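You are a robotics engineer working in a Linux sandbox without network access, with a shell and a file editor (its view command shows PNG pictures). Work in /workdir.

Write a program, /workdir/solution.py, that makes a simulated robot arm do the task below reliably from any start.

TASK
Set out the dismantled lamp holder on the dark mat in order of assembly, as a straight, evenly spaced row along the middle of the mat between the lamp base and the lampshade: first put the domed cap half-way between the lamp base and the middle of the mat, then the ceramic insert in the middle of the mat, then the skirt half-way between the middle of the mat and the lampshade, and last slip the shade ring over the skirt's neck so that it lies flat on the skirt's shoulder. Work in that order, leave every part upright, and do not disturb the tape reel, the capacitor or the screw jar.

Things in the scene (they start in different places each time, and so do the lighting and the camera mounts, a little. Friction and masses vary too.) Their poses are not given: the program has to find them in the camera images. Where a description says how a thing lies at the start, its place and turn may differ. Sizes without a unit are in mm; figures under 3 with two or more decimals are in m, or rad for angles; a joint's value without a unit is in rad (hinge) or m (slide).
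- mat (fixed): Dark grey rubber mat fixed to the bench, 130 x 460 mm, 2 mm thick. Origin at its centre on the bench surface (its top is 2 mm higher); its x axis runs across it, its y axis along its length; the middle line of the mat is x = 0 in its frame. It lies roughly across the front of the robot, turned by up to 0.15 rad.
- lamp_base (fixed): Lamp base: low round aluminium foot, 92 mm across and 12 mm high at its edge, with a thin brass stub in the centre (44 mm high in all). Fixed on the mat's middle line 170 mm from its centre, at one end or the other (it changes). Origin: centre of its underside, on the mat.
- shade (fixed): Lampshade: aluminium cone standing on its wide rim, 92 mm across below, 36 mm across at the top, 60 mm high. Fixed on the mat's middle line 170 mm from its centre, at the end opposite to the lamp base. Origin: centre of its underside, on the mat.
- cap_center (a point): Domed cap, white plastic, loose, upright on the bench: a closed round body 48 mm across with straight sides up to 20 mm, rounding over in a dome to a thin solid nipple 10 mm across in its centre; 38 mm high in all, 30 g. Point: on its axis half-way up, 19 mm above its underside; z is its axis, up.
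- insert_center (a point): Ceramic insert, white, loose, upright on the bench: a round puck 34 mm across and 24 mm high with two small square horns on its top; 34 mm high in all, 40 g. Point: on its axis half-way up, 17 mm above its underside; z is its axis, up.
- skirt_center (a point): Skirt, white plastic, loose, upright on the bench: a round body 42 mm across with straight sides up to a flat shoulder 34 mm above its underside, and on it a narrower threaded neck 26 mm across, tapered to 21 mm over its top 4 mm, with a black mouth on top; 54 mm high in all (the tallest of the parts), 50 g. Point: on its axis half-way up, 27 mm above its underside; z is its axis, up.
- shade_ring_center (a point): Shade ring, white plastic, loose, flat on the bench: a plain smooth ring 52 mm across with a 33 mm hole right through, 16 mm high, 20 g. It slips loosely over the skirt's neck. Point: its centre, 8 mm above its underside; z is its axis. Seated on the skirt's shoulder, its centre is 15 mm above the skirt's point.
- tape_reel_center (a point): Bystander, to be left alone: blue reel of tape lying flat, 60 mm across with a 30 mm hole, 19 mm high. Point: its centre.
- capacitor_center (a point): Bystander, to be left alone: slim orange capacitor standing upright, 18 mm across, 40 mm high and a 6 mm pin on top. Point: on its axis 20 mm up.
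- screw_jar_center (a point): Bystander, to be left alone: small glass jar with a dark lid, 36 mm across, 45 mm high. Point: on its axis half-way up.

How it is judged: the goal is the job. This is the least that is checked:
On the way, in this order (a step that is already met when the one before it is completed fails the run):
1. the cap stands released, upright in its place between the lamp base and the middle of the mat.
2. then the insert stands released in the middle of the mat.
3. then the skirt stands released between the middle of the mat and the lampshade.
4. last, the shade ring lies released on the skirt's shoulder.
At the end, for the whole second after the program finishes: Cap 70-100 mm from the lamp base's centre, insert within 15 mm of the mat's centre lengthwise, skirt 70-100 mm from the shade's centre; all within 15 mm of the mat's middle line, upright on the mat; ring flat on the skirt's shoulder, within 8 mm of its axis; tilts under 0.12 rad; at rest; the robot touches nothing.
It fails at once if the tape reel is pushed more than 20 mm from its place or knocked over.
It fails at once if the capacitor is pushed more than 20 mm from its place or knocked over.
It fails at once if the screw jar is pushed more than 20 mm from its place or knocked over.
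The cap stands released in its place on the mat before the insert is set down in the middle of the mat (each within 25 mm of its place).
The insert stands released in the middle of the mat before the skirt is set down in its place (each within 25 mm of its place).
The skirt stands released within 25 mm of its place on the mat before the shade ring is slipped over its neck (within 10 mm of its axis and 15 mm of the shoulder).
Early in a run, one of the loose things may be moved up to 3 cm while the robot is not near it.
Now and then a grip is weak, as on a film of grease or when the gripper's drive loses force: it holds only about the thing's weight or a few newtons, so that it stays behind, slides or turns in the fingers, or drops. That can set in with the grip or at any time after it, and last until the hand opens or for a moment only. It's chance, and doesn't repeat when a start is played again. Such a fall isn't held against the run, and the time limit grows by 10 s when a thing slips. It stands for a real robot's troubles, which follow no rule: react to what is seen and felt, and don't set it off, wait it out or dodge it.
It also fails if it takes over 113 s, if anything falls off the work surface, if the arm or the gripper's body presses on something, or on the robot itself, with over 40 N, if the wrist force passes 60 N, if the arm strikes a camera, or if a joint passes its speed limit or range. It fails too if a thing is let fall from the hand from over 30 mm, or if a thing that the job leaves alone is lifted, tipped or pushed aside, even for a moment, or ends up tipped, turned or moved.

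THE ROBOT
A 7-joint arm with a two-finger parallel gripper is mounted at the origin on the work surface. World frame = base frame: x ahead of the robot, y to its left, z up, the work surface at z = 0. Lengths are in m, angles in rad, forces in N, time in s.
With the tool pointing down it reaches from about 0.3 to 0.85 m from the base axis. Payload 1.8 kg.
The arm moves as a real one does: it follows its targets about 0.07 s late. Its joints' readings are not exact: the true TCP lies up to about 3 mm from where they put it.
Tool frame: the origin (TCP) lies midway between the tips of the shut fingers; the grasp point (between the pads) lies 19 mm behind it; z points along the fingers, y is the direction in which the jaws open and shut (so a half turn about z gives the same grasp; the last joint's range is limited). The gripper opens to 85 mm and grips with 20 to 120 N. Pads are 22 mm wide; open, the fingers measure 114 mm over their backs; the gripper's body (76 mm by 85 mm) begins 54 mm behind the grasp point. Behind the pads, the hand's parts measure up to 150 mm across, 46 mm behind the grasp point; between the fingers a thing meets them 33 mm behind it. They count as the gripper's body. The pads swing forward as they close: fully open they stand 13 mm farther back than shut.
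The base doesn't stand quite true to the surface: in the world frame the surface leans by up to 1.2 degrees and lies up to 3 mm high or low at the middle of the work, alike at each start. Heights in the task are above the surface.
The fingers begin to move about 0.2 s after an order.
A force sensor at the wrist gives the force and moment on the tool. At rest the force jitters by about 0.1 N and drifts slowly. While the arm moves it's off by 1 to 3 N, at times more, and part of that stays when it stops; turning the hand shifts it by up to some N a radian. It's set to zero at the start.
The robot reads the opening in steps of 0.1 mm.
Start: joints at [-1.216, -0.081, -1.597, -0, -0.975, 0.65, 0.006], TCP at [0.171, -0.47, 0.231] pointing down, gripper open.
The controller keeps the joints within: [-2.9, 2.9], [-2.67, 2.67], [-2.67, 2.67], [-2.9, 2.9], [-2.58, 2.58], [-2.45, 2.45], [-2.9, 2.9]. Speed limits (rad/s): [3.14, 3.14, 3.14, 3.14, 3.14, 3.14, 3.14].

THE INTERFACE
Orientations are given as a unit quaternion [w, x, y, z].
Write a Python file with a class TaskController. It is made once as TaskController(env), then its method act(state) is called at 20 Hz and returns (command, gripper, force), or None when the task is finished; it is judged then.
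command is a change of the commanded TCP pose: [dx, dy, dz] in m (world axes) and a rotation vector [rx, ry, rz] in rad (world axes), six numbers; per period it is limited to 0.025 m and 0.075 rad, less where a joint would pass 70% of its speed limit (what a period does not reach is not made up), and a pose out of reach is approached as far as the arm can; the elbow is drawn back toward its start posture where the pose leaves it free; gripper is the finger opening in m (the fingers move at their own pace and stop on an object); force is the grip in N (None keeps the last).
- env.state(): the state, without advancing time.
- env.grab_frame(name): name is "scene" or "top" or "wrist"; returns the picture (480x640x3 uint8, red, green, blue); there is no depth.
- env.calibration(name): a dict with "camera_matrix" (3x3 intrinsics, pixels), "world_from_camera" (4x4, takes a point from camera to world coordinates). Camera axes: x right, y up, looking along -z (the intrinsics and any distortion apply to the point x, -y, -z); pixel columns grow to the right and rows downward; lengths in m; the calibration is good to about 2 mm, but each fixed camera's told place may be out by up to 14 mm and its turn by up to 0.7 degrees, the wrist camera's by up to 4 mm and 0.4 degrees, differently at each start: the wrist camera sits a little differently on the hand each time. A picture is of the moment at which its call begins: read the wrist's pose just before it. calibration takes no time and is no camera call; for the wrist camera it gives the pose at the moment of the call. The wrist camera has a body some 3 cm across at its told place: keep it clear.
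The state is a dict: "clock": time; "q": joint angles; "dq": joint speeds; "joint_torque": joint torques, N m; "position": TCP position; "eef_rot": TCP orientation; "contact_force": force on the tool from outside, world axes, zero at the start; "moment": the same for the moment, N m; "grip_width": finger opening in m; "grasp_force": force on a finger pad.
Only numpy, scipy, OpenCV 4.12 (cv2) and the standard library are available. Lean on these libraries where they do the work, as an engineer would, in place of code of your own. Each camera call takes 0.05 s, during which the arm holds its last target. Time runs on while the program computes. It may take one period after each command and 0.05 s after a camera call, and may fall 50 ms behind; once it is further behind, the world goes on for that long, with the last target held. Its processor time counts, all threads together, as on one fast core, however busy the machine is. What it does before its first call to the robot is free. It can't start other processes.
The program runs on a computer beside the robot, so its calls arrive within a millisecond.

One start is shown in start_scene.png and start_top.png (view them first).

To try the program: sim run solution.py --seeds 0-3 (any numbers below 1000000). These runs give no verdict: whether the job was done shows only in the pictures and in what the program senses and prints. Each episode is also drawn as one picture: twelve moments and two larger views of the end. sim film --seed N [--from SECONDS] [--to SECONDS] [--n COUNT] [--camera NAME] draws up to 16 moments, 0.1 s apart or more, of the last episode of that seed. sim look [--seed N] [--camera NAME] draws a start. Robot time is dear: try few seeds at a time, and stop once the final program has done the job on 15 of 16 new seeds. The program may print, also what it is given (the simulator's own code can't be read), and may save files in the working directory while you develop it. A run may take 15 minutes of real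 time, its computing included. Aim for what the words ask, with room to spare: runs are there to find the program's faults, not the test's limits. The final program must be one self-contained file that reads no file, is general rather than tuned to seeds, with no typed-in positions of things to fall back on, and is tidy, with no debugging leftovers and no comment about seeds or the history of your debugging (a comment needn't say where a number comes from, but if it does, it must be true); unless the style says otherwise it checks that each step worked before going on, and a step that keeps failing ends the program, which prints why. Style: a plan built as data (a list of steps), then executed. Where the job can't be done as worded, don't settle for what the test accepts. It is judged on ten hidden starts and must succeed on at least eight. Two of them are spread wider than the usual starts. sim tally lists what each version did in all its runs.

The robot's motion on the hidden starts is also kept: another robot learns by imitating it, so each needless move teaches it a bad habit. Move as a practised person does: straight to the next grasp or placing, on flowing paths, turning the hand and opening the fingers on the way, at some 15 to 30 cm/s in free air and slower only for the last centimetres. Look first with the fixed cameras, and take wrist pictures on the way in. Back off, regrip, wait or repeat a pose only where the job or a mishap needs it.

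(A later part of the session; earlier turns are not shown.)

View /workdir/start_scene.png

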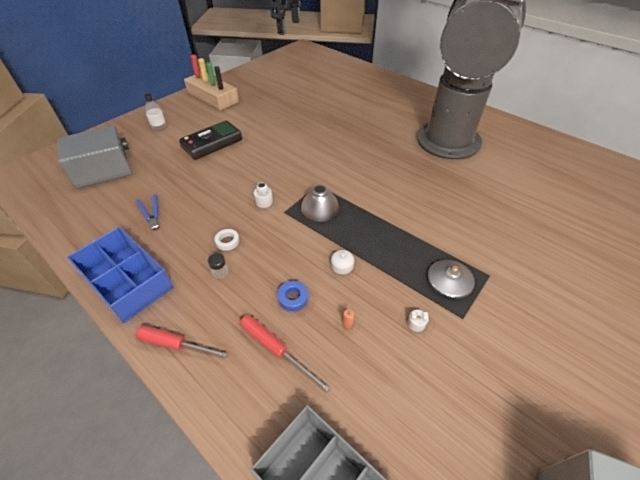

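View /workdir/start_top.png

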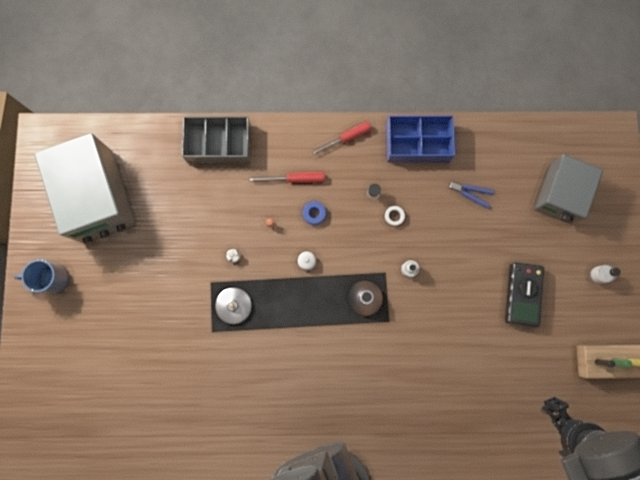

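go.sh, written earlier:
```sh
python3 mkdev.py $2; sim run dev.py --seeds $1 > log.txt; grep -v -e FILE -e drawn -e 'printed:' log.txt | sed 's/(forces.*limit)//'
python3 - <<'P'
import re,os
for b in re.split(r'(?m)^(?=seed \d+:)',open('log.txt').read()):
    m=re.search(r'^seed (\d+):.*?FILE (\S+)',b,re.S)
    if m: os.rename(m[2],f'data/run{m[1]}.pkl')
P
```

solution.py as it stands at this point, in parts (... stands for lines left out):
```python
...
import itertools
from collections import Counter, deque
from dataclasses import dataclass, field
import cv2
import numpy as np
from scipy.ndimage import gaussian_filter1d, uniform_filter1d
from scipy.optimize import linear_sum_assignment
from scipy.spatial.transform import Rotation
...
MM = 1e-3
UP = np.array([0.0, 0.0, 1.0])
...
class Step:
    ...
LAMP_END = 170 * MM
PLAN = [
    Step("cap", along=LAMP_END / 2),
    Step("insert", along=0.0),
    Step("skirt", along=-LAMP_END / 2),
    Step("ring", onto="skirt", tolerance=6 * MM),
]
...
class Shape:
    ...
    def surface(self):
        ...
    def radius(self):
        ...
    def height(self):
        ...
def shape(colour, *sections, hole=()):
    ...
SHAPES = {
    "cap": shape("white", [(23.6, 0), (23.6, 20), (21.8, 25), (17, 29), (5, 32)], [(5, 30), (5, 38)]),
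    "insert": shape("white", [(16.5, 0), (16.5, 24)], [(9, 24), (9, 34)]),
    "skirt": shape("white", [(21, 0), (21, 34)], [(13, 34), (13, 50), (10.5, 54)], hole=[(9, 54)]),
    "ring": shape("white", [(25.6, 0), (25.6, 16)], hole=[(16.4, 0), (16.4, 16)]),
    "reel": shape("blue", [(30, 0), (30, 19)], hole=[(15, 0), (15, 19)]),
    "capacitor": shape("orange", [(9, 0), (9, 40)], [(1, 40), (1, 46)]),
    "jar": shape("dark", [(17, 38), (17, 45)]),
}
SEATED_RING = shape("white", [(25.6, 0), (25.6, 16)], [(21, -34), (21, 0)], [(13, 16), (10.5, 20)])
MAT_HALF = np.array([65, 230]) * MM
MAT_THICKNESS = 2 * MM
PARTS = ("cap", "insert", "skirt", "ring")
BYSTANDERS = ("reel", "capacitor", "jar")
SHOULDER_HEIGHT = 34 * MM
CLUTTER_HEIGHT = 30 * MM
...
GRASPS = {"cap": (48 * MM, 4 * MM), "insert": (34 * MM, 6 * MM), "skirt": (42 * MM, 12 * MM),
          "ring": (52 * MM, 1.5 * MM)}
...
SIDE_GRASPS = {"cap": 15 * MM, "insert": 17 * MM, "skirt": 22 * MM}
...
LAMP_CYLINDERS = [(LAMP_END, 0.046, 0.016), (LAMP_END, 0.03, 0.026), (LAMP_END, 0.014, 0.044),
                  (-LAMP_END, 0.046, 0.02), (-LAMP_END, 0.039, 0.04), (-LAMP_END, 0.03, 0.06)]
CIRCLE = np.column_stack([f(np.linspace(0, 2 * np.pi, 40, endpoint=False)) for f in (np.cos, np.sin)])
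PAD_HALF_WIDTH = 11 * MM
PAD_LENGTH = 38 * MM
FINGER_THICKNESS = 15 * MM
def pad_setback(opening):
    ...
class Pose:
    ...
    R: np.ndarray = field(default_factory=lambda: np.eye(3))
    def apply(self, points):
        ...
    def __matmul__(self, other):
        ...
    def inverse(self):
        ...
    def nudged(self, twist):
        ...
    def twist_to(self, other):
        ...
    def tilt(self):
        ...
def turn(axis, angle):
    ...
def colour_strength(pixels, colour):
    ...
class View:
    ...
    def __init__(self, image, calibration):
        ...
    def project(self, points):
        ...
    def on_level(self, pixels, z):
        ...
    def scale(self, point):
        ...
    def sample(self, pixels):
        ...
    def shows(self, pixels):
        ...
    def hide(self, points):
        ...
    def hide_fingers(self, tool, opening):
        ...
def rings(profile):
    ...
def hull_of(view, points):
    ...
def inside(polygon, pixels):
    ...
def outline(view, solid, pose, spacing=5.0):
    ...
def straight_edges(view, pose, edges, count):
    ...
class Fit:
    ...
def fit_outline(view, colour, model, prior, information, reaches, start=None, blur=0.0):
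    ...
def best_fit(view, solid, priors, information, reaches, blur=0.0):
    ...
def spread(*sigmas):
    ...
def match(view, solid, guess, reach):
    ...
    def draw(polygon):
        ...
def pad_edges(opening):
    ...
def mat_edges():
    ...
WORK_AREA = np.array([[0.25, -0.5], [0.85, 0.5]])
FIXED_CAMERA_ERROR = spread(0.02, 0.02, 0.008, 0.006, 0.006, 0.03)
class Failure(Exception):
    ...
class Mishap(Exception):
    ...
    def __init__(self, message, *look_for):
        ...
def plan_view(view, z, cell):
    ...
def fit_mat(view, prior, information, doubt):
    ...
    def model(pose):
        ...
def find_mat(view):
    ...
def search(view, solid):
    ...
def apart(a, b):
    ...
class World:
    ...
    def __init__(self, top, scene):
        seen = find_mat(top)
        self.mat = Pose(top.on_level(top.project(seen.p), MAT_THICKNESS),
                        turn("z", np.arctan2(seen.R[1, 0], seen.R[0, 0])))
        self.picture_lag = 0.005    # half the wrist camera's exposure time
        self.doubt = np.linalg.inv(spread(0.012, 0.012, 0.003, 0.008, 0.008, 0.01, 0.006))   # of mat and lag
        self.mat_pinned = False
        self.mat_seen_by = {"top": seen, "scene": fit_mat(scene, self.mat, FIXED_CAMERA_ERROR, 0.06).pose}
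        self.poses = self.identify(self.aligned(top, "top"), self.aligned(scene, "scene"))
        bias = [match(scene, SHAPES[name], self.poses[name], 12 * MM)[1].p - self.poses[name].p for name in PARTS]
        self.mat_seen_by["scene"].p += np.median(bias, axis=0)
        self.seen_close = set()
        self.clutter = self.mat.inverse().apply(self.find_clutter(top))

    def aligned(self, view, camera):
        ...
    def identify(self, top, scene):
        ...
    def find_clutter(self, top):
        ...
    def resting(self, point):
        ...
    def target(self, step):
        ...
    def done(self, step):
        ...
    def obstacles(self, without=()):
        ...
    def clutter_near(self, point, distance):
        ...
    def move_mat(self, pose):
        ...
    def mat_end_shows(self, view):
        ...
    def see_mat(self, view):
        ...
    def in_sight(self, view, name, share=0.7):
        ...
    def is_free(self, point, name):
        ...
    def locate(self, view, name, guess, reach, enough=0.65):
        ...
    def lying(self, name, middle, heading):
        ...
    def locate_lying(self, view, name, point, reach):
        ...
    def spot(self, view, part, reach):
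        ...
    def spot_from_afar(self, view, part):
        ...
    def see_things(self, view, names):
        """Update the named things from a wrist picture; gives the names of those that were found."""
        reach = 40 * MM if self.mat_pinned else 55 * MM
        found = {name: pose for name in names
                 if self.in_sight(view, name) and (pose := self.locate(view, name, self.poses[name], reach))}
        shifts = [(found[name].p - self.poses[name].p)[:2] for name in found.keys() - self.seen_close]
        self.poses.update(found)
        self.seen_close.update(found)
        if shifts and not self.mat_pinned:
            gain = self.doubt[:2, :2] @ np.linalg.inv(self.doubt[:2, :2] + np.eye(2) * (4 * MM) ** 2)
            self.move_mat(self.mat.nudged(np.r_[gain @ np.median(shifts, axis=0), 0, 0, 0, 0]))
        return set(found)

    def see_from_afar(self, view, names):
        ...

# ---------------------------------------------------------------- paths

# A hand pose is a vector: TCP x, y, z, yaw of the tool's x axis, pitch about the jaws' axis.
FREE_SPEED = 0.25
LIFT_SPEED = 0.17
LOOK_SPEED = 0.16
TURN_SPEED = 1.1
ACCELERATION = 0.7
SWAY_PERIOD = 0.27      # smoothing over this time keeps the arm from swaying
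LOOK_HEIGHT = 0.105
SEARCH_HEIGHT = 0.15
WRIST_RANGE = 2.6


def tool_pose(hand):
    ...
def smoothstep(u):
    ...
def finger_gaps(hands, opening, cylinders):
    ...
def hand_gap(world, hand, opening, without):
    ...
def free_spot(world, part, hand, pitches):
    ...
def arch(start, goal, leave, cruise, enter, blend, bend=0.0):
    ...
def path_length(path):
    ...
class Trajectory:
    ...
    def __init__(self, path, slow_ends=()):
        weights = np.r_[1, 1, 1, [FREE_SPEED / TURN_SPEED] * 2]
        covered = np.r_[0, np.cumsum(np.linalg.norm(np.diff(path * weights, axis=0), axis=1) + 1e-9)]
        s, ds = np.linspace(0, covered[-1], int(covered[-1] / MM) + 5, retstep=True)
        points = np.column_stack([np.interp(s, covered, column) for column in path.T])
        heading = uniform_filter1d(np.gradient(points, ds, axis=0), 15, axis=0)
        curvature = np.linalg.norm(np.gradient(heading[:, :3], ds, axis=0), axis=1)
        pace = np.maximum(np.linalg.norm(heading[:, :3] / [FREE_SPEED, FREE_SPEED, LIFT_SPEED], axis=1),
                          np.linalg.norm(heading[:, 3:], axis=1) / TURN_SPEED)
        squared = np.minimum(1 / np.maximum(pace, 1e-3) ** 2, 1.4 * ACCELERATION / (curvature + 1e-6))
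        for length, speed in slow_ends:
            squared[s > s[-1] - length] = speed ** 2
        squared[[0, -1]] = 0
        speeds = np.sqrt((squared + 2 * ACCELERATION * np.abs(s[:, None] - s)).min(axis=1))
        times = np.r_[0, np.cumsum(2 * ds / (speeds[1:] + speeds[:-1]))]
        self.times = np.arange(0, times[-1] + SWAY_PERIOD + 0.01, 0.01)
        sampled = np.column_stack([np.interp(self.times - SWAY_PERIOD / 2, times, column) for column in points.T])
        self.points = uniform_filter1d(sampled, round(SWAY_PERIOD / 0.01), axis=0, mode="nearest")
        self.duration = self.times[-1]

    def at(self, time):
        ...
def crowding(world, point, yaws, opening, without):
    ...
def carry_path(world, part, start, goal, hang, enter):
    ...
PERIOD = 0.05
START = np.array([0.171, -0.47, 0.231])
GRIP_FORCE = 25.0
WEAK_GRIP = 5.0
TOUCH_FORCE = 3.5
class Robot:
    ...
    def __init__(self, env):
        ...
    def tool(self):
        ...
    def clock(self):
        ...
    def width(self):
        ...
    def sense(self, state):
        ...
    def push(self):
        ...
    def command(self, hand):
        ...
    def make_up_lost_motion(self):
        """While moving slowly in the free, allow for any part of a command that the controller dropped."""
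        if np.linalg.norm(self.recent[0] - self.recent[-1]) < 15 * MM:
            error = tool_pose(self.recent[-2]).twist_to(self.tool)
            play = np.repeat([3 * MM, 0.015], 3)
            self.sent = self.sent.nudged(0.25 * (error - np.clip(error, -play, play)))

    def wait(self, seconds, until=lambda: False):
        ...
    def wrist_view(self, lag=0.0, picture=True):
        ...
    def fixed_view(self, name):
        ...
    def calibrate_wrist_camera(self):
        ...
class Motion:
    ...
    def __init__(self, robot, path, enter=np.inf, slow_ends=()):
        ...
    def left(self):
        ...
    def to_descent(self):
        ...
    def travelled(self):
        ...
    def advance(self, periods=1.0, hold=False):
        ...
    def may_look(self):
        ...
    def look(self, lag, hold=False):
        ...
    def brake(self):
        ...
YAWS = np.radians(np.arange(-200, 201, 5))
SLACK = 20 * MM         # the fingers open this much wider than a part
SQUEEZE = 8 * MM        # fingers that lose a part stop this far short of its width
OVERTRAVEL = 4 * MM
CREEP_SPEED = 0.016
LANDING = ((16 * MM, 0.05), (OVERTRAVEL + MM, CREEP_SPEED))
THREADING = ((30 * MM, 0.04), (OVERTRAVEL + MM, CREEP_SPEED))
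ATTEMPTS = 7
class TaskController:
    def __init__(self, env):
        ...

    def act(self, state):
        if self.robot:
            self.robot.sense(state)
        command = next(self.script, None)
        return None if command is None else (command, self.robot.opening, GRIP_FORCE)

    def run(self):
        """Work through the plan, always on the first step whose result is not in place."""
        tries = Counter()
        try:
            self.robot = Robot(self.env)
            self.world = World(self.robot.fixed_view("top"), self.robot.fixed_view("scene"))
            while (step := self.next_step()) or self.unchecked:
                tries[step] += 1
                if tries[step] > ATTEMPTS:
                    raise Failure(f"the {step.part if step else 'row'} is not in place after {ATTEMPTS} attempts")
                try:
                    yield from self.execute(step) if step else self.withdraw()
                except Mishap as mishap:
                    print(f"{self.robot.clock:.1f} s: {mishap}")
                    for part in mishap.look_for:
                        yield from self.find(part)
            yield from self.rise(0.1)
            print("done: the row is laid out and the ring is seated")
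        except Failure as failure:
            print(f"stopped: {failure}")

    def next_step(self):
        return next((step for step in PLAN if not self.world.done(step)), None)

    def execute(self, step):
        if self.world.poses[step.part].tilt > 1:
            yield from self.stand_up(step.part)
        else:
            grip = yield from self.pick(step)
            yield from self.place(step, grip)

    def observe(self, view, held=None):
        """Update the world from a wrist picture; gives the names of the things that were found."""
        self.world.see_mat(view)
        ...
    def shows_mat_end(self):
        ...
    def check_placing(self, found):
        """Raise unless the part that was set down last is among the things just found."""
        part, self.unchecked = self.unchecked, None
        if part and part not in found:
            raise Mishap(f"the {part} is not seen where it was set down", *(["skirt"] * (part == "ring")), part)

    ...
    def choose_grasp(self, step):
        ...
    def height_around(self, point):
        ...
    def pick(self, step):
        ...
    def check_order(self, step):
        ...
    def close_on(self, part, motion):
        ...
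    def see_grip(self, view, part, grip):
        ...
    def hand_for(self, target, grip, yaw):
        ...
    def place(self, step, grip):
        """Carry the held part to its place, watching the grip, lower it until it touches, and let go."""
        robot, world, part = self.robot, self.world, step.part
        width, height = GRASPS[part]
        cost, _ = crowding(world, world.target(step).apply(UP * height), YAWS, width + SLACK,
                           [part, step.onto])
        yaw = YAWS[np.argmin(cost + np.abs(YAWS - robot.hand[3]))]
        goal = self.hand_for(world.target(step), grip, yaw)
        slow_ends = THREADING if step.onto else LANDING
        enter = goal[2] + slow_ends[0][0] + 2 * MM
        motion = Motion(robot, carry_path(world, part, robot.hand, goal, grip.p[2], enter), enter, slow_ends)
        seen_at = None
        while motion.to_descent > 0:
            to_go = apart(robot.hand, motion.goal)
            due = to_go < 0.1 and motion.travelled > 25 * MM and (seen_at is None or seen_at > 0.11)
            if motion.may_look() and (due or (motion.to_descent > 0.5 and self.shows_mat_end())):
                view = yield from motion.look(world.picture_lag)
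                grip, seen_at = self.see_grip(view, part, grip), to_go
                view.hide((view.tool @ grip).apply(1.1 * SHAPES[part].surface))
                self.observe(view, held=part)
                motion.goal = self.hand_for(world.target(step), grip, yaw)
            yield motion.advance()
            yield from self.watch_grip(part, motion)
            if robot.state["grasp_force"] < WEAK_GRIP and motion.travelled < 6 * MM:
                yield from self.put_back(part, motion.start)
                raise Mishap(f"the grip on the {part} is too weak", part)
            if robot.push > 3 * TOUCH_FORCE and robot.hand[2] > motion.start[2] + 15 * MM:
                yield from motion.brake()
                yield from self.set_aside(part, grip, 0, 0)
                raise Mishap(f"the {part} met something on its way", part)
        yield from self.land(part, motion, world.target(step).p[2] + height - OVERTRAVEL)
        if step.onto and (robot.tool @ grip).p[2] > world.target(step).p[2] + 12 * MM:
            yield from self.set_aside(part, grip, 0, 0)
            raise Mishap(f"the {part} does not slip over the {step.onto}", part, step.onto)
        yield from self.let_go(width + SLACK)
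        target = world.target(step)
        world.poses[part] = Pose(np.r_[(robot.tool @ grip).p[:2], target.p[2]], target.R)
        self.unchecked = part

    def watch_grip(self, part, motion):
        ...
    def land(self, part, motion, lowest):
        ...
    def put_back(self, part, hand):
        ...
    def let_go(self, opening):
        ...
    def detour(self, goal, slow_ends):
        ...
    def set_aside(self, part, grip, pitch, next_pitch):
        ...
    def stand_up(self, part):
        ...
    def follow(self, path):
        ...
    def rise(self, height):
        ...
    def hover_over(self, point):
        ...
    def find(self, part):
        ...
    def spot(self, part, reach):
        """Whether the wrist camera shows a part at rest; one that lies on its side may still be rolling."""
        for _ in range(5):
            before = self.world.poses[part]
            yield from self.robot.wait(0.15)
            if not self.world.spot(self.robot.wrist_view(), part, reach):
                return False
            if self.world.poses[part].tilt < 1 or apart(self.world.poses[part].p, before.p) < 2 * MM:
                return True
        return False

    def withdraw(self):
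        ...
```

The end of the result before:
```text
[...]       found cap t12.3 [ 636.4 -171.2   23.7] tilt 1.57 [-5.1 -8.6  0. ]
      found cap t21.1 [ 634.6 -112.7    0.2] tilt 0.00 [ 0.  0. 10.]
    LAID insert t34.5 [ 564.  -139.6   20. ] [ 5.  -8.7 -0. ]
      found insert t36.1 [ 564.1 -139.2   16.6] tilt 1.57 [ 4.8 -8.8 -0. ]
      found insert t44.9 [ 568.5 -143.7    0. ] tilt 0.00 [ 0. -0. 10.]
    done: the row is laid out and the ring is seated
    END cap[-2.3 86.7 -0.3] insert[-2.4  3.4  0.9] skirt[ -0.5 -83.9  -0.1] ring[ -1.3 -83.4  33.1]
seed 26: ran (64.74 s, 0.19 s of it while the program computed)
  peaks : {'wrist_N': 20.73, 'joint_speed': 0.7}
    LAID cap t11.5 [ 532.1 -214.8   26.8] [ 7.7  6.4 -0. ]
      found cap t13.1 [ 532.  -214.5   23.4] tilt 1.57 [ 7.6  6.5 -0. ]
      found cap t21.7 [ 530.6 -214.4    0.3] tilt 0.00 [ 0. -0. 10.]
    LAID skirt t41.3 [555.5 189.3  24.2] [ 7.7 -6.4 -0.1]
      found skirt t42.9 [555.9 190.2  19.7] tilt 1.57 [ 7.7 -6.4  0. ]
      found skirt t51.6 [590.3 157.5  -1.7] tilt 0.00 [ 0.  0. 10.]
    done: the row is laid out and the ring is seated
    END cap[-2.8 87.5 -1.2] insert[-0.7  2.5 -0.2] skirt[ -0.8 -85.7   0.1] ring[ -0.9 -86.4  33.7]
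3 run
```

```bash
cd /workdir; python3 - <<'E'
exec(open('ed.py').read())
rep('TURN_SPEED = 1.1\n','TURN_SPEEDS = np.array([1.1, 0.55])     # in yaw and in pitch\n')
rep('np.r_[1, 1, 1, [FREE_SPEED / TURN_SPEED] * 2]','np.r_[1, 1, 1, FREE_SPEED / TURN_SPEEDS]')
rep('np.linalg.norm(heading[:, 3:], axis=1) / TURN_SPEED)','np.linalg.norm(heading[:, 3:] / TURN_SPEEDS, axis=1))')
between('        if np.linalg.norm(self.recent[0]','    def wait(','''        moved = np.linalg.norm(self.recent[0] - self.recent[-1])
        if moved < 15 * MM:
            error = tool_pose(self.recent[-2]).twist_to(self.tool)
            play = np.r_[np.array([0.5, 0.5, 1.5]) * MM + 0.15 * moved, [0.01] * 3]
            self.sent = self.sent.nudged(0.2 * (error - np.clip(error, -play, play)))

''')
between('    def run(self):','    def next_step','''    def run(self):
        try:
            self.robot = Robot(self.env)
            self.world = World(self.robot.fixed_view("top"), self.robot.fixed_view("scene"))
            yield from self.work_through_plan()
            print("done: the row is laid out and the ring is seated")
        except Failure as failure:
            print(f"stopped: {failure}")

    def work_through_plan(self):
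        """Always work on the first step whose result is not in place; end with a check of the whole row."""
        tries = Counter()
        while True:
            step = self.next_step()
            tries[step] += 1
            if tries[step] > ATTEMPTS:
                raise Failure(f"the {step.part if step else 'row'} is not in place after {ATTEMPTS} attempts")
            try:
                yield from self.execute(step) if step else self.withdraw()
                if not step and not self.next_step():
                    return
            except Mishap as mishap:
                print(f"{self.robot.clock:.1f} s: {mishap}")
                doubtful = [self.unchecked] if self.unchecked else []
                self.unchecked = None
                for part in [*doubtful, *mishap.look_for]:
                    yield from self.find(part)

''')
rep('''                doubtful = [self.unchecked] if self.unchecked else []
''',''); rep('[*doubtful, *mishap.look_for]','mishap.look_for')
rep('''            raise Mishap(f"the {part} is not seen where it was set down", *(["skirt"] * (part == "ring")), part)''','''            raise Mishap(f"the {part} is not seen where it was set down", part)''')
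rep('''            grip = yield from self.pick(step)
''','''            grip = yield from self.pick(step)
            if self.next_step() is not step:
                yield from self.let_go(GRASPS[step.part][0] + SLACK)
                raise Mishap("a part of the row has been moved")
''')
rep('''            if self.world.poses[part].tilt < 1 or apart''','''            if self.world.poses[part].tilt < 1 or apart''')
rep('''                for part in mishap.look_for:
                    yield from self.find(part)
''','''                for part in mishap.look_for:
                    yield from self.find(part)
                step = self.next_step()
                if step and step.onto and step.part in mishap.look_for and step.onto not in self.world.last_seen:
                    yield from self.find(step.onto)
''')
rep('''        self.seen_close = set()
''','''        self.seen_close, self.last_seen = set(), set()
''')
rep('''        self.seen_close.update(found)
''','''        self.seen_close.update(found)
        self.last_seen = set(found)
''')
rep('''{step.onto}", part, step.onto)''','''{step.onto}", step.onto, part)''')
save()
E
bash go.sh 27-30 drop.py; ls -t pics | head -8
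```

```text
seed 27: ran (60.98 s, 0.17 s of it while the program computed)
  peaks : {'wrist_N': 12.75, 'joint_speed': 0.32}
    DROP cap t7.3 [498.8 151.   75.2]
    8.0 s: the cap has slipped out of the fingers
      found cap t8.1 [470.1 110.5   0.7] tilt 0.00 [ 0. -0. 10.]
    DROP insert t12.0 [ 633.6 -150.8   36.7]
    12.7 s: the insert has slipped out of the fingers
      found insert t12.8 [583.5 -96.7  -0.2] tilt 0.00 [ 0. -0. 10.]
    20.8 s: the grip on the skirt is too weak
      found skirt t20.9 [668.2  40.1  -0.7] tilt 0.00 [ 0.  0. 10.]
    DROP skirt t22.4 [621.1  -4.7  54.3]
    23.2 s: the skirt has slipped out of the fingers
      found skirt t25.9 [ 589.1 -164.1   21.4] tilt 1.57 [-9.2 -4.  -0. ]
      found skirt t33.1 [ 619.5 -164.4   21.8] tilt 1.57 [-7.7 -6.4  0. ]
      found skirt t44.7 [ 605.3 -203.3   -0.2] tilt 0.00 [ 0.  0. 10.]
    DROP ring t52.3 [530.7 -42.1  83.7]
    53.0 s: the ring has slipped out of the fingers
      found ring t54.3 [548.9 -55.3  -0.2] tilt 0.00 [ 0.  0. 10.]
    done: the row is laid out and the ring is seated
    END cap[ 1.2 90.4 -0.5] insert[-0.1 -0.4 -0.2] skirt[ -0.3 -85.3   0.2] ring[ -1.1 -86.7  34. ]
seed 28: ran (34.68 s, 0.23 s of it while the program computed)
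  peaks : {'wrist_N': 30.69, 'joint_speed': 0.23}
    DROP cap t5.4 [590.5 -29.7  51.6]
    6.1 s: the cap has slipped out of the fingers
      found cap t6.3 [558.8  22.6  -1. ] tilt 0.00 [ 0.  0. 10.]
    DROP insert t13.7 [543.9 138.5  22.9]
    17.6 s: the insert met something on its way
      found insert t17.7 [364.4 116.5  -0.5] tilt 0.01 [ 0.1  0.  10. ]
    DROP skirt t26.9 [490.6 148.9  81.5]
    27.5 s: the skirt has slipped out of the fingers
      found skirt t27.7 [484.  201.6   0.8] tilt 0.01 [ 0.1  0.1 10. ]
    DROP ring t31.6 [521.4 183.3  82.9]
    32.3 s: the ring has slipped out of the fingers
      found ring t32.4 [487.  201.9  34.2] tilt 0.01 [ 0.1  0.1 10. ]
    done: the row is laid out and the ring is seated
    END cap[-0.6 85.8  0.5] insert[-2.5  2.8  0.3] skirt[  0.5 -79.    0.2] ring[ -2.1 -79.3  33.8]
seed 29: ran (45.55 s, 0.2 s of it while the program computed)
  peaks : {'wrist_N': 23.74, 'joint_speed': 0.22}
    DROP cap t5.5 [ 575.  -131.5   93.8]
    6.2 s: the cap has slipped out of the fingers
      found cap t6.4 [545.6 -42.4   3.3] tilt 0.00 [-0.  0. 10.]
    DROP insert t13.8 [565.  -16.8  79.1]
    14.4 s: the insert has slipped out of the fingers
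      found insert t14.6 [524.  -72.7   2.6] tilt 0.01 [-0.  0. 10.]
    DROP skirt t20.7 [ 576.6 -137.4   42.7]
    21.9 s: the row is not as it was thought to be
    DROP ring t29.4 [562.3  92.4  84.5]
    30.0 s: the ring has slipped out of the fingers
      found ring t30.1 [597.7  -3.8   0.1] tilt 0.01 [-0.  0. 10.]
      found skirt t31.9 [ 514.1 -163.5    3.1] tilt 0.01 [-0.  0. 10.]
    35.6 s: the grip on the ring is too weak
      found ring t35.8 [599.2  -4.    1.2] tilt 0.01 [-0.  0. 10.]
      found skirt t38.1 [ 513.7 -163.6    3. ] tilt 0.01 [-0.  0. 10.]
    done: the row is laid out and the ring is seated
    END cap[-1.7 84.4  0. ] insert[0.8 0.4 0. ] skirt[  0.8 -84.8   0. ] ring[  3.5 -85.9  34.2]
seed 30: ran (39.23 s, 0.17 s of it while the program computed)
  peaks : {'wrist_N': 16.0, 'joint_speed': 0.25}
    DROP cap t5.5 [579.   59.   34.3]
    6.3 s: the cap has slipped out of the fingers
      found cap t6.4 [508.7  80.1   1. ] tilt 0.00 [ 0.  0. 10.]
    DROP insert t14.4 [481.8   6.   38. ]
    15.0 s: the insert has slipped out of the fingers
      found insert t15.2 [436.3  49.9   1. ] tilt 0.01 [-0.   0.1 10. ]
    DROP skirt t22.6 [502.8   6.5  43.9]
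    23.2 s: the skirt has slipped out of the fingers
      found skirt t23.4 [439.7 -25.    2.1] tilt 0.01 [-0.   0.1 10. ]
    DROP ring t30.2 [ 546.2 -155.5   79.7]
    31.0 s: the ring has slipped out of the fingers
      found ring t32.4 [540.6 -75.5   0.1] tilt 0.01 [-0.   0.1 10. ]
    done: the row is laid out and the ring is seated
    END cap[-0.2 83.7  0.1] insert[ 0.1 -0.3 -0.2] skirt[  0.3 -85.6  -0.1] ring[  2.2 -86.9  34.2]
4 run
film_55_30.png
film_55_29.png
film_55_28.png
film_55_27.png
film_51_26.png
film_51_25.png
film_51_24.png
part_0_23.png
```

View /workdir/pics/film_55_27.png

```bash
cd /workdir; wc -l solution.py; sed -n '/^class Robot/,$p' solution.py
```

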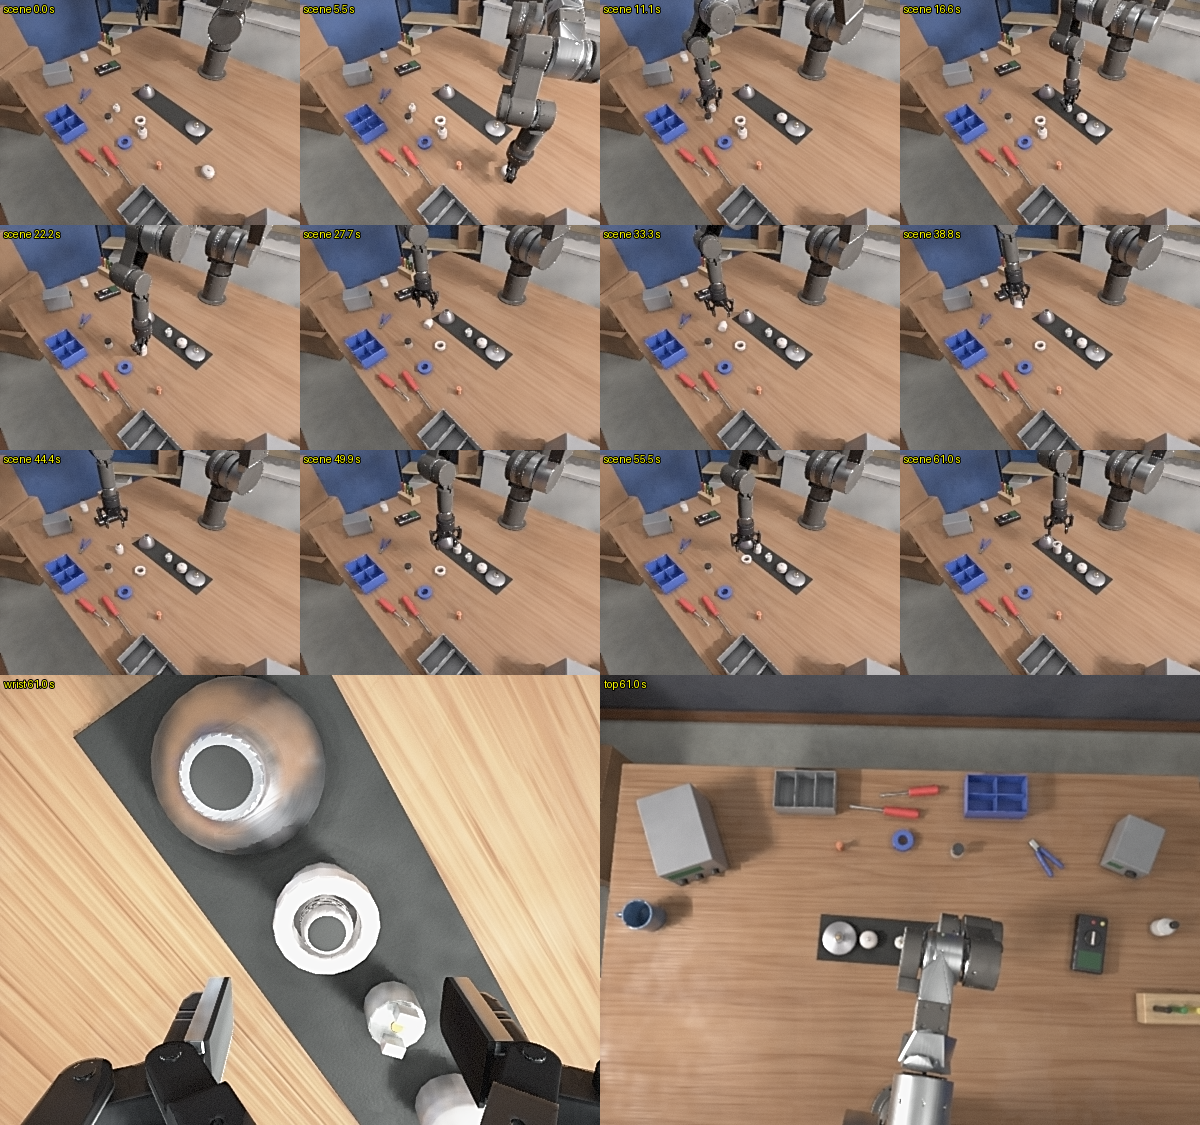

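```text
1332 solution.py
class Robot:
    """Turns wanted hand poses into commands, and takes pictures."""

    def __init__(self, env):
        self.env = env
        self.state = env.state()
        self.hand = np.r_[START, np.arctan2(self.tool.R[1, 0], self.tool.R[0, 0]), 0]
        self.recent = deque([self.hand] * 5, maxlen=5)
        self.sent = tool_pose(self.hand)
        self.opening = 0.085
        self.motion = np.zeros(6)
        self.resting_force = self.state["contact_force"][2]
        self.camera_error = np.zeros(3)
        self.camera_error = self.calibrate_wrist_camera()

    @property
    def tool(self):
        return Pose(np.array(self.state["position"]),
                    Rotation.from_quat(self.state["eef_rot"], scalar_first=True).as_matrix())

    @property
    def clock(self):
        return self.state["clock"]

    @property
    def width(self):
        return self.state["grip_width"]

    def sense(self, state):
        tool, clock = self.tool, self.clock
        self.state = state
        self.motion = tool.twist_to(self.tool) / max(self.clock - clock, PERIOD)
        self.resting_force += np.clip(0.25 * self.push, -0.6, 0.2)

    @property
    def push(self):
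        """Upward force on the hand beyond the sensor's slowly changing error."""
        return self.state["contact_force"][2] - self.resting_force

    def command(self, hand):
        """The command that takes the arm's target to a hand pose."""
        self.hand = hand.copy()
        self.recent.append(self.hand)
        shift, spin = np.split(self.sent.twist_to(tool_pose(hand)), 2)
        twist = np.r_[shift / max(1, np.linalg.norm(shift) / 0.024), spin / max(1, np.linalg.norm(spin) / 0.073)]
        self.sent = self.sent.nudged(twist)
        return twist

    def make_up_lost_motion(self):
        """While moving slowly in the free, allow for any part of a command that the controller dropped."""
        moved = np.linalg.norm(self.recent[0] - self.recent[-1])
        if moved < 15 * MM:
            error = tool_pose(self.recent[-2]).twist_to(self.tool)
            play = np.r_[np.array([0.5, 0.5, 1.5]) * MM + 0.15 * moved, [0.01] * 3]
            self.sent = self.sent.nudged(0.2 * (error - np.clip(error, -play, play)))

    def wait(self, seconds, until=lambda: False):
        end = self.clock + seconds
        while self.clock < end - 1e-6 and not until():
            yield self.command(self.hand)

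    def wrist_view(self, lag=0.0, picture=True):
        """The wrist camera's view `lag` seconds ago; without a picture it only tells what is in sight."""
        self.state = self.env.state()
        calibration = self.env.calibration("wrist")
        view = View(self.env.grab_frame("wrist") if picture else np.empty((480, 640, 0)), calibration)
        mount = self.tool.inverse() @ view.camera
        mount.p -= self.camera_error
        view.tool, view.motion = self.tool.nudged(-lag * self.motion), self.motion
        view.camera = view.tool @ mount
        below = view.tool.p * [1, 1, 0]
        view.blur = np.linalg.norm(view.project(below + 2 * lag * self.motion[:3]) - view.project(below))
        view.hide_fingers(view.tool, self.width)
        return view

    def fixed_view(self, name):
        return View(self.env.grab_frame(name), self.env.calibration(name))

    def calibrate_wrist_camera(self):
        """The error of the wrist camera's told place, in the tool frame, from where it sees the pads."""
        view = self.wrist_view()
        view.free[:] = 1
        fit = fit_outline(view, "black", lambda pose: straight_edges(view, pose, pad_edges(self.width), 15),
                          view.tool, spread(0.005, 0.005, 0.005, 1e-5, 1e-5, 1e-5), (22, 10, 4, 3))
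        return (fit.pose.p - view.tool.p) @ view.tool.R if fit.support > 0.7 else np.zeros(3)


class Motion:
    """Follows a trajectory whose goal may be corrected on the way; it ends in a descent from `enter`."""

    def __init__(self, robot, path, enter=np.inf, slow_ends=()):
        self.robot = robot
        self.trajectory = Trajectory(path, slow_ends)
        points = self.trajectory.points
        self.start, self.goal = points[0], points[-1].copy()
        self.descent_time = self.trajectory.times[np.flatnonzero(points[:, 2] > enter - 1e-4).max(initial=0)]
        self.time, self.rate = 0.0, 1.0
        self.filtered = np.zeros((2, 5))
        self.last_look = -np.inf

    @property
    def left(self):
        return self.trajectory.duration - self.time

    @property
    def to_descent(self):
        return self.descent_time - self.time

    @property
    def travelled(self):
        return apart(self.robot.hand, self.start)

    def advance(self, periods=1.0, hold=False):
        """The next command. The descent waits for a correction to be made, and for as long as it is held."""
        under_way = self.travelled > 20 * MM or self.to_descent < 0.4
        correction = (self.goal - self.trajectory.points[-1]) * under_way
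        self.filtered[0] += 0.35 * (correction - self.filtered[0])
        self.filtered[1] += 0.35 * (self.filtered[0] - self.filtered[1])
        amiss = np.linalg.norm((correction - self.filtered[1]) * [1, 1, 0, 0.05, 0.05])
        room = max(self.to_descent, 0)
        wait = hold or amiss > 3 * MM + 0.05 * room
        self.rate = min(1.0, self.rate + 0.2, room / 0.3 if wait else 1.0)
        self.time += PERIOD * periods * self.rate
        return self.robot.command(self.trajectory.at(self.time) + self.filtered[1])

    def may_look(self):
        return self.robot.clock - self.last_look > 0.3

    def look(self, lag, hold=False):
        """Take a wrist picture in passing; the steps around it make up for most of the period it takes."""
        yield self.advance(1.3, hold)
        view = self.robot.wrist_view(lag)
        self.last_look = self.robot.clock
        self.time += 0.3 * PERIOD * self.rate
        return view

    def brake(self):
        """Come to a stop, and go no lower than the hand is now."""
        floor = self.robot.tool.p[2]
        for periods in (0.7, 0.45, 0.2):
            self.time += PERIOD * periods * self.rate
            hand = self.trajectory.at(self.time) + self.filtered[1]
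            hand[2] = max(hand[2], floor)
            yield self.robot.command(hand)


# ---------------------------------------------------------------- the job

YAWS = np.radians(np.arange(-200, 201, 5))
SLACK = 20 * MM         # the fingers open this much wider than a part
SQUEEZE = 8 * MM        # fingers that lose a part stop this far short of its width
OVERTRAVEL = 4 * MM
CREEP_SPEED = 0.016
LANDING = ((16 * MM, 0.05), (OVERTRAVEL + MM, CREEP_SPEED))
THREADING = ((30 * MM, 0.04), (OVERTRAVEL + MM, CREEP_SPEED))
ATTEMPTS = 7


class TaskController:
    def __init__(self, env):
        self.env = env
        self.robot = self.world = None
        self.unchecked = None
        self.script = self.run()

    def act(self, state):
        if self.robot:
            self.robot.sense(state)
        command = next(self.script, None)
        return None if command is None else (command, self.robot.opening, GRIP_FORCE)

    def run(self):
        try:
            self.robot = Robot(self.env)
            self.world = World(self.robot.fixed_view("top"), self.robot.fixed_view("scene"))
            yield from self.work_through_plan()
            print("done: the row is laid out and the ring is seated")
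        except Failure as failure:
            print(f"stopped: {failure}")

    def work_through_plan(self):
        """Always work on the first step whose result is not in place; end with a check of the whole row."""
        tries = Counter()
        while True:
            step = self.next_step()
            tries[step] += 1
            if tries[step] > ATTEMPTS:
                raise Failure(f"the {step.part if step else 'row'} is not in place after {ATTEMPTS} attempts")
            try:
                yield from self.execute(step) if step else self.withdraw()
                if not step and not self.next_step():
                    return
            except Mishap as mishap:
                print(f"{self.robot.clock:.1f} s: {mishap}")
                self.unchecked = None
                for part in mishap.look_for:
                    yield from self.find(part)
                step = self.next_step()
                if step and step.onto and step.part in mishap.look_for and step.onto not in self.world.last_seen:
                    yield from self.find(step.onto)

    def next_step(self):
        return next((step for step in PLAN if not self.world.done(step)), None)

    def execute(self, step):
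        if self.world.poses[step.part].tilt > 1:
            yield from self.stand_up(step.part)
        else:
            grip = yield from self.pick(step)
            if self.next_step() is not step:
                yield from self.let_go(GRASPS[step.part][0] + SLACK)
                raise Mishap("a part of the row has been moved")
            yield from self.place(step, grip)

    def observe(self, view, held=None):
        """Update the world from a wrist picture; gives the names of the things that were found."""
        self.world.see_mat(view)
        return self.world.see_things(view, self.world.poses.keys() - {held})

    def shows_mat_end(self):
        return not self.world.mat_pinned and self.world.mat_end_shows(self.robot.wrist_view(picture=False))

    def check_placing(self, found):
        """Raise unless the part that was set down last is among the things just found."""
        part, self.unchecked = self.unchecked, None
        if part and part not in found:
            raise Mishap(f"the {part} is not seen where it was set down", part)

    # ---- picking

    def choose_grasp(self, step):
        """Hand pose and opening for a part: clear of its neighbours, with little turning before and after."""
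        world, part = self.world, step.part
        width, height = GRASPS[part]
        point = world.poses[part].apply(UP * height)
        cost, gaps = crowding(world, point, YAWS, width + SLACK, [part])
        later, _ = crowding(world, world.target(step).apply(UP * height), YAWS, width + SLACK,
                            [part, step.onto])
        total = cost + np.abs(YAWS - self.robot.hand[3]) + (later + np.abs(YAWS[:, None] - YAWS)).min(axis=1)
        best = np.argmin(total)
        return np.r_[point, YAWS[best], 0], width + SLACK - np.clip(2 * (7 * MM - gaps[best]), 0, 10 * MM)

    def height_around(self, point):
        """The top of the tallest thing that the open fingers could meet near a point."""
        cylinders = self.world.obstacles()
        near = apart(cylinders, point) - cylinders[:, 2] < 0.1
        return cylinders[near, 3].max(initial=CLUTTER_HEIGHT)

    def pick(self, step):
        """Go to a part, looking on the way, and close on it. Gives the part's pose in the tool frame."""
        robot, world, part = self.robot, self.world, step.part
        width, height = GRASPS[part]
        goal, opening = self.choose_grasp(step)
        leave, enter = self.height_around(robot.hand), self.height_around(goal) + 6 * MM
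        if not self.unchecked and apart(robot.hand, goal) < 5 * MM and abs(goal[3] - robot.hand[3]) < 0.1:
            robot.opening = opening
            return (yield from self.close_on(part, Motion(robot, np.array([robot.hand, goal]))))
        nearby = apart(robot.hand, goal) < 0.06
        cruise = max(enter, leave) + 10 * MM if nearby else max(LOOK_HEIGHT, enter + 40 * MM)
        motion = Motion(robot, arch(robot.hand, goal, leave, cruise, enter, 0.08), enter,
                        [(cruise - goal[2] + 0.04, LOOK_SPEED), (10 * MM, 0.06)])
        sure, misses = False, 0
        while not sure or motion.to_descent > 0:
            clear = robot.tool.p[2] > leave
            if clear:
                robot.opening = opening
            if (clear or motion.to_descent < 0.15) and motion.may_look():
                due = not sure and (motion.to_descent < 0.15 or apart(robot.tool.p, goal) < 0.06
                                    and world.in_sight(robot.wrist_view(picture=False), part, 0.95))
                if due or self.unchecked or (not sure and self.shows_mat_end()):
                    found = self.observe((yield from motion.look(world.picture_lag, hold=not sure)))
                    misses += due and part not in found
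                    try:
                        self.check_placing(found)
                        self.check_order(step)
                        if misses > 2:
                            raise Mishap(f"the {part} is not where it was expected", part)
                    except Mishap:
                        yield from motion.brake()
                        raise
                    sure = due and part in found
                    goal[:3] = world.poses[part].apply(UP * height)
                    if sure and crowding(world, goal[:3], goal[3:4], opening, [part])[1][0] < 8 * MM:
                        goal, opening = self.choose_grasp(step)
                    motion.goal = goal
            yield motion.advance(hold=not sure)
        robot.opening = opening
        return (yield from self.close_on(part, motion))

    def check_order(self, step):
        if self.next_step() is not step:
            raise Mishap("the row is not as it was thought to be")

    def close_on(self, part, motion):
        """Finish the way down around a part and grip it. Gives the part's pose in the tool frame."""
        robot, world = self.robot, self.world
        width, opening = GRASPS[part][0], robot.opening
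        while motion.left > 0:
            robot.make_up_lost_motion()
            if robot.push > 2 * TOUCH_FORCE:
                robot.hand[2], robot.opening = robot.tool.p[2], opening
                yield from self.rise(0.08)
                raise Mishap(f"the fingers met something on the way down to the {part}", part)
            if motion.left < 0.15:
                robot.opening = width - SQUEEZE
            yield motion.advance()
        robot.opening = width - SQUEEZE
        world.see_from_afar(world.aligned(robot.fixed_view("scene"), "scene"), world.poses.keys() - {part})
        yield from robot.wait(0.8, lambda: robot.state["grasp_force"] > GRIP_FORCE / 2)
        if abs(robot.width - width) > 4.5 * MM or robot.state["grasp_force"] < WEAK_GRIP:
            yield from self.let_go(opening)
            raise Mishap(f"the fingers have no proper hold of the {part}", part)
        grip = robot.tool.inverse() @ world.poses[part]
        grip.p[1] = 0
        return grip

    # ---- placing

    def see_grip(self, view, part, grip):
        """The held part's pose in the tool frame: as believed, unless the picture shows it has shifted."""
        axes, held = np.kron(np.eye(2), view.tool.R), view.tool @ grip
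        information = axes @ spread(0.003, 0.001, 0.0015, 0.01, 0.04, 1e-4) @ axes.T
        starts = [held.nudged(np.r_[-slide * MM * UP, angle * view.tool.R[:, 1]])
                  for slide, angle in ((0, 0), (5, 0), (10, 0), (16, 0), (5, 0.35), (5, -0.35))]
        fit = best_fit(view, SHAPES[part], starts, information, (14, 6, 4, 3))
        self.last_fit = fit
        shifted = np.linalg.norm(held.twist_to(fit.pose) * [1, 1, 1, 0.03, 0.03, 0]) > 5 * MM
        return view.tool.inverse() @ fit.pose if fit.support > 0.65 and (shifted or part == "ring") else grip

    def hand_for(self, target, grip, yaw):
        """The hand pose that stands a held part upright on a target, and a little beyond."""
        lean = np.arctan2(grip.R[0, 2], -grip.R[2, 2])
        hand = np.r_[0, 0, 0, yaw, -np.clip(lean, -0.5, 0.5) * (abs(lean) > 0.15)]
        hand[:3] = target.p - tool_pose(hand).R @ grip.p - OVERTRAVEL * UP
        return hand

    def place(self, step, grip):
        """Carry the held part to its place, watching the grip, lower it until it touches, and let go."""
        robot, world, part = self.robot, self.world, step.part
        width, height = GRASPS[part]
        cost, _ = crowding(world, world.target(step).apply(UP * height), YAWS, width + SLACK,
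                           [part, step.onto])
        yaw = YAWS[np.argmin(cost + np.abs(YAWS - robot.hand[3]))]
        goal = self.hand_for(world.target(step), grip, yaw)
        slow_ends = THREADING if step.onto else LANDING
        enter = goal[2] + slow_ends[0][0] + 2 * MM
        motion = Motion(robot, carry_path(world, part, robot.hand, goal, grip.p[2], enter), enter, slow_ends)
        seen_at = None
        while motion.to_descent > 0:
            to_go = apart(robot.hand, motion.goal)
            due = to_go < 0.1 and motion.travelled > 25 * MM and (seen_at is None or seen_at > 0.11)
            if motion.may_look() and (due or (motion.to_descent > 0.5 and self.shows_mat_end())):
                view = yield from motion.look(world.picture_lag)
                grip, seen_at = self.see_grip(view, part, grip), to_go
                view.hide((view.tool @ grip).apply(1.1 * SHAPES[part].surface))
                self.observe(view, held=part)
                motion.goal = self.hand_for(world.target(step), grip, yaw)
            yield motion.advance()
            yield from self.watch_grip(part, motion)
            if robot.state["grasp_force"] < WEAK_GRIP and motion.travelled < 6 * MM:
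                yield from self.put_back(part, motion.start)
                raise Mishap(f"the grip on the {part} is too weak", part)
            if robot.push > 3 * TOUCH_FORCE and robot.hand[2] > motion.start[2] + 15 * MM:
                yield from motion.brake()
                yield from self.set_aside(part, grip, 0, 0)
                raise Mishap(f"the {part} met something on its way", part)
        yield from self.land(part, motion, world.target(step).p[2] + height - OVERTRAVEL)
        if step.onto and (robot.tool @ grip).p[2] > world.target(step).p[2] + 12 * MM:
            yield from self.set_aside(part, grip, 0, 0)
            raise Mishap(f"the {part} does not slip over the {step.onto}", step.onto, part)
        yield from self.let_go(width + SLACK)
        target = world.target(step)
        world.poses[part] = Pose(np.r_[(robot.tool @ grip).p[:2], target.p[2]], target.R)
        self.unchecked = part

    def watch_grip(self, part, motion):
        """Stop and raise if the fingers have lost the part."""
        robot, width = self.robot, GRASPS[part][0]
        if robot.width < width - SQUEEZE + 2.5 * MM and robot.state["grasp_force"] < WEAK_GRIP:
            self.world.poses[part] = self.world.resting(robot.tool.p)
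            robot.opening = width + SLACK
            yield from motion.brake()
            yield from self.let_go(width + SLACK)
            raise Mishap(f"the {part} has slipped out of the fingers", part)

    def land(self, part, motion, lowest):
        """Finish a descent, creeping on until the part touches or the TCP is down at `lowest`."""
        robot = self.robot
        while robot.push < TOUCH_FORCE and (motion.left > 0 or robot.tool.p[2] > lowest + 1.5 * MM):
            if motion.left < 0.15:
                motion.goal[2] -= CREEP_SPEED * PERIOD
            robot.make_up_lost_motion()
            yield motion.advance()
            yield from self.watch_grip(part, motion)
        robot.hand[2] = max(robot.hand[2], robot.tool.p[2] + 0.2 * MM)

    def put_back(self, part, hand):
        """Lower a part that has only just been lifted, and let go of it."""
        motion = Motion(self.robot, np.array([self.robot.hand, hand]), slow_ends=[(1.0, 0.03)])
        yield from self.land(part, motion, hand[2] - MM)
        yield from self.let_go(GRASPS[part][0] + SLACK)

    def let_go(self, opening):
        robot = self.robot
        robot.opening = opening
        yield from robot.wait(1.0, lambda: robot.width > opening - 15 * MM)

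    # ---- after a mishap

    def detour(self, goal, slow_ends):
        """A motion that stays well above everything between two vertical stretches."""
        return Motion(self.robot, arch(self.robot.hand, goal, 0.11, SEARCH_HEIGHT, 0.11, 0.06), 0.11, slow_ends)

    def set_aside(self, part, grip, pitch, next_pitch):
        """Set the held part down, the hand at `pitch`, where there is room to take it again at `next_pitch`."""
        robot, world = self.robot, self.world
        point, yaw = free_spot(world, part, robot.hand, (pitch, next_pitch))
        goal = np.r_[point, yaw, pitch]
        goal[2] += point[2] - (tool_pose(goal) @ grip).apply(SHAPES[part].surface)[:, 2].min() - OVERTRAVEL
        motion = self.detour(goal, LANDING)
        while motion.left > 1.2:
            yield motion.advance()
            yield from self.watch_grip(part, motion)
        yield from self.land(part, motion, goal[2])
        world.poses[part] = robot.tool @ grip
        yield from self.let_go(GRASPS[part][0] + SLACK)
        yield from self.rise(0.08)

    def stand_up(self, part):
        """Take a fallen part with the hand leaning, and swing the hand over to stand the part up.

        Where there is no room to lean, the part is first moved, lying, to where there is.
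        """
        robot, world, pose = self.robot, self.world, self.world.poses[part]
        heading = np.arctan2(pose.R[1, 2], pose.R[0, 2])
        options = []
        for half_turns, lean, slack in itertools.product(range(-2, 3), (np.pi / 4, 0), (SLACK, SLACK / 2)):
            side, opening = (-1) ** half_turns, GRASPS[part][0] + slack
            hand = np.r_[pose.apply(UP * SIDE_GRASPS[part]), heading + half_turns * np.pi, side * lean]
            hand[:3] += 7 * MM * tool_pose(hand).R[:, 2]
            if hand_gap(world, hand, opening, [part]) > (6 * MM if lean else 0):
                options.append((abs(hand[3] - robot.hand[3]) - 10 * lean - 100 * slack, hand, opening, side))
        if not options:
            raise Failure(f"the {part} has fallen over where the fingers cannot get at it")
        _, hand, robot.opening, side = min(options, key=lambda option: option[0])
        grip = yield from self.close_on(part, self.detour(hand, [(25 * MM, 0.05)]))
        pitches = (-side * np.pi / 4, 0) if hand[4] else (0, side * np.pi / 4)
        yield from self.set_aside(part, grip, *pitches)
        yield from self.find(part)

    def follow(self, path):
        motion = Motion(self.robot, path)
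        while motion.left > 0:
            yield motion.advance()

    def rise(self, height):
        hand = self.robot.hand
        if hand[2] < height:
            yield from self.follow(np.array([hand, np.r_[hand[:2], height, hand[3:]]]))

    def hover_over(self, point):
        hand = self.robot.hand
        azimuth = np.arctan2(point[1], point[0])
        goal = np.r_[point[:2], SEARCH_HEIGHT, np.clip(hand[3], azimuth - 2, azimuth + 2), 0]
        yield from self.follow(arch(hand, goal, self.height_around(hand), SEARCH_HEIGHT, SEARCH_HEIGHT, 0.08))

    def find(self, part):
        """Look for a part: from where the hand is, from above its last place, then with the top camera."""
        robot, world = self.robot, self.world
        if abs(robot.hand[4]) < 0.1 and (yield from self.spot(part, 0.05)):
            return
        for attempt in range(3):
            if attempt:
                side = -np.sign(world.poses[part].p[1]) or 1.0
                yield from self.hover_over(np.array([0.25, 0.35 * side]))
                world.spot_from_afar(world.aligned(robot.fixed_view("top"), "top"), part)
            yield from self.hover_over(world.poses[part].p)
            if (yield from self.spot(part, 0.13)):
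                return
        raise Failure(f"the {part} is not found standing or lying on the bench")

    def spot(self, part, reach):
        """Whether the wrist camera shows a part at rest; one that lies on its side may still be rolling."""
        for _ in range(5):
            before = self.world.poses[part]
            yield from self.robot.wait(0.15)
            if not self.world.spot(self.robot.wrist_view(), part, reach):
                return False
            if self.world.poses[part].tilt < 1 or apart(self.world.poses[part].p, before.p) < 2 * MM:
                return True
        return False

    def withdraw(self):
        """Lift the hand clear and check the finished row."""
        robot, world = self.robot, self.world
        yield from self.rise(0.11)
        bare = [step.part for step in PLAN if not step.onto and all(step.part != s.onto for s in PLAN)]
        found = world.see_from_afar(world.aligned(robot.fixed_view("scene"), "scene"), bare)
        found |= self.observe(robot.wrist_view())
        self.check_placing(found)
        if missing := [part for part in bare if part not in found]:
            raise Mishap("a part of the row is not seen in its place", *missing)
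```

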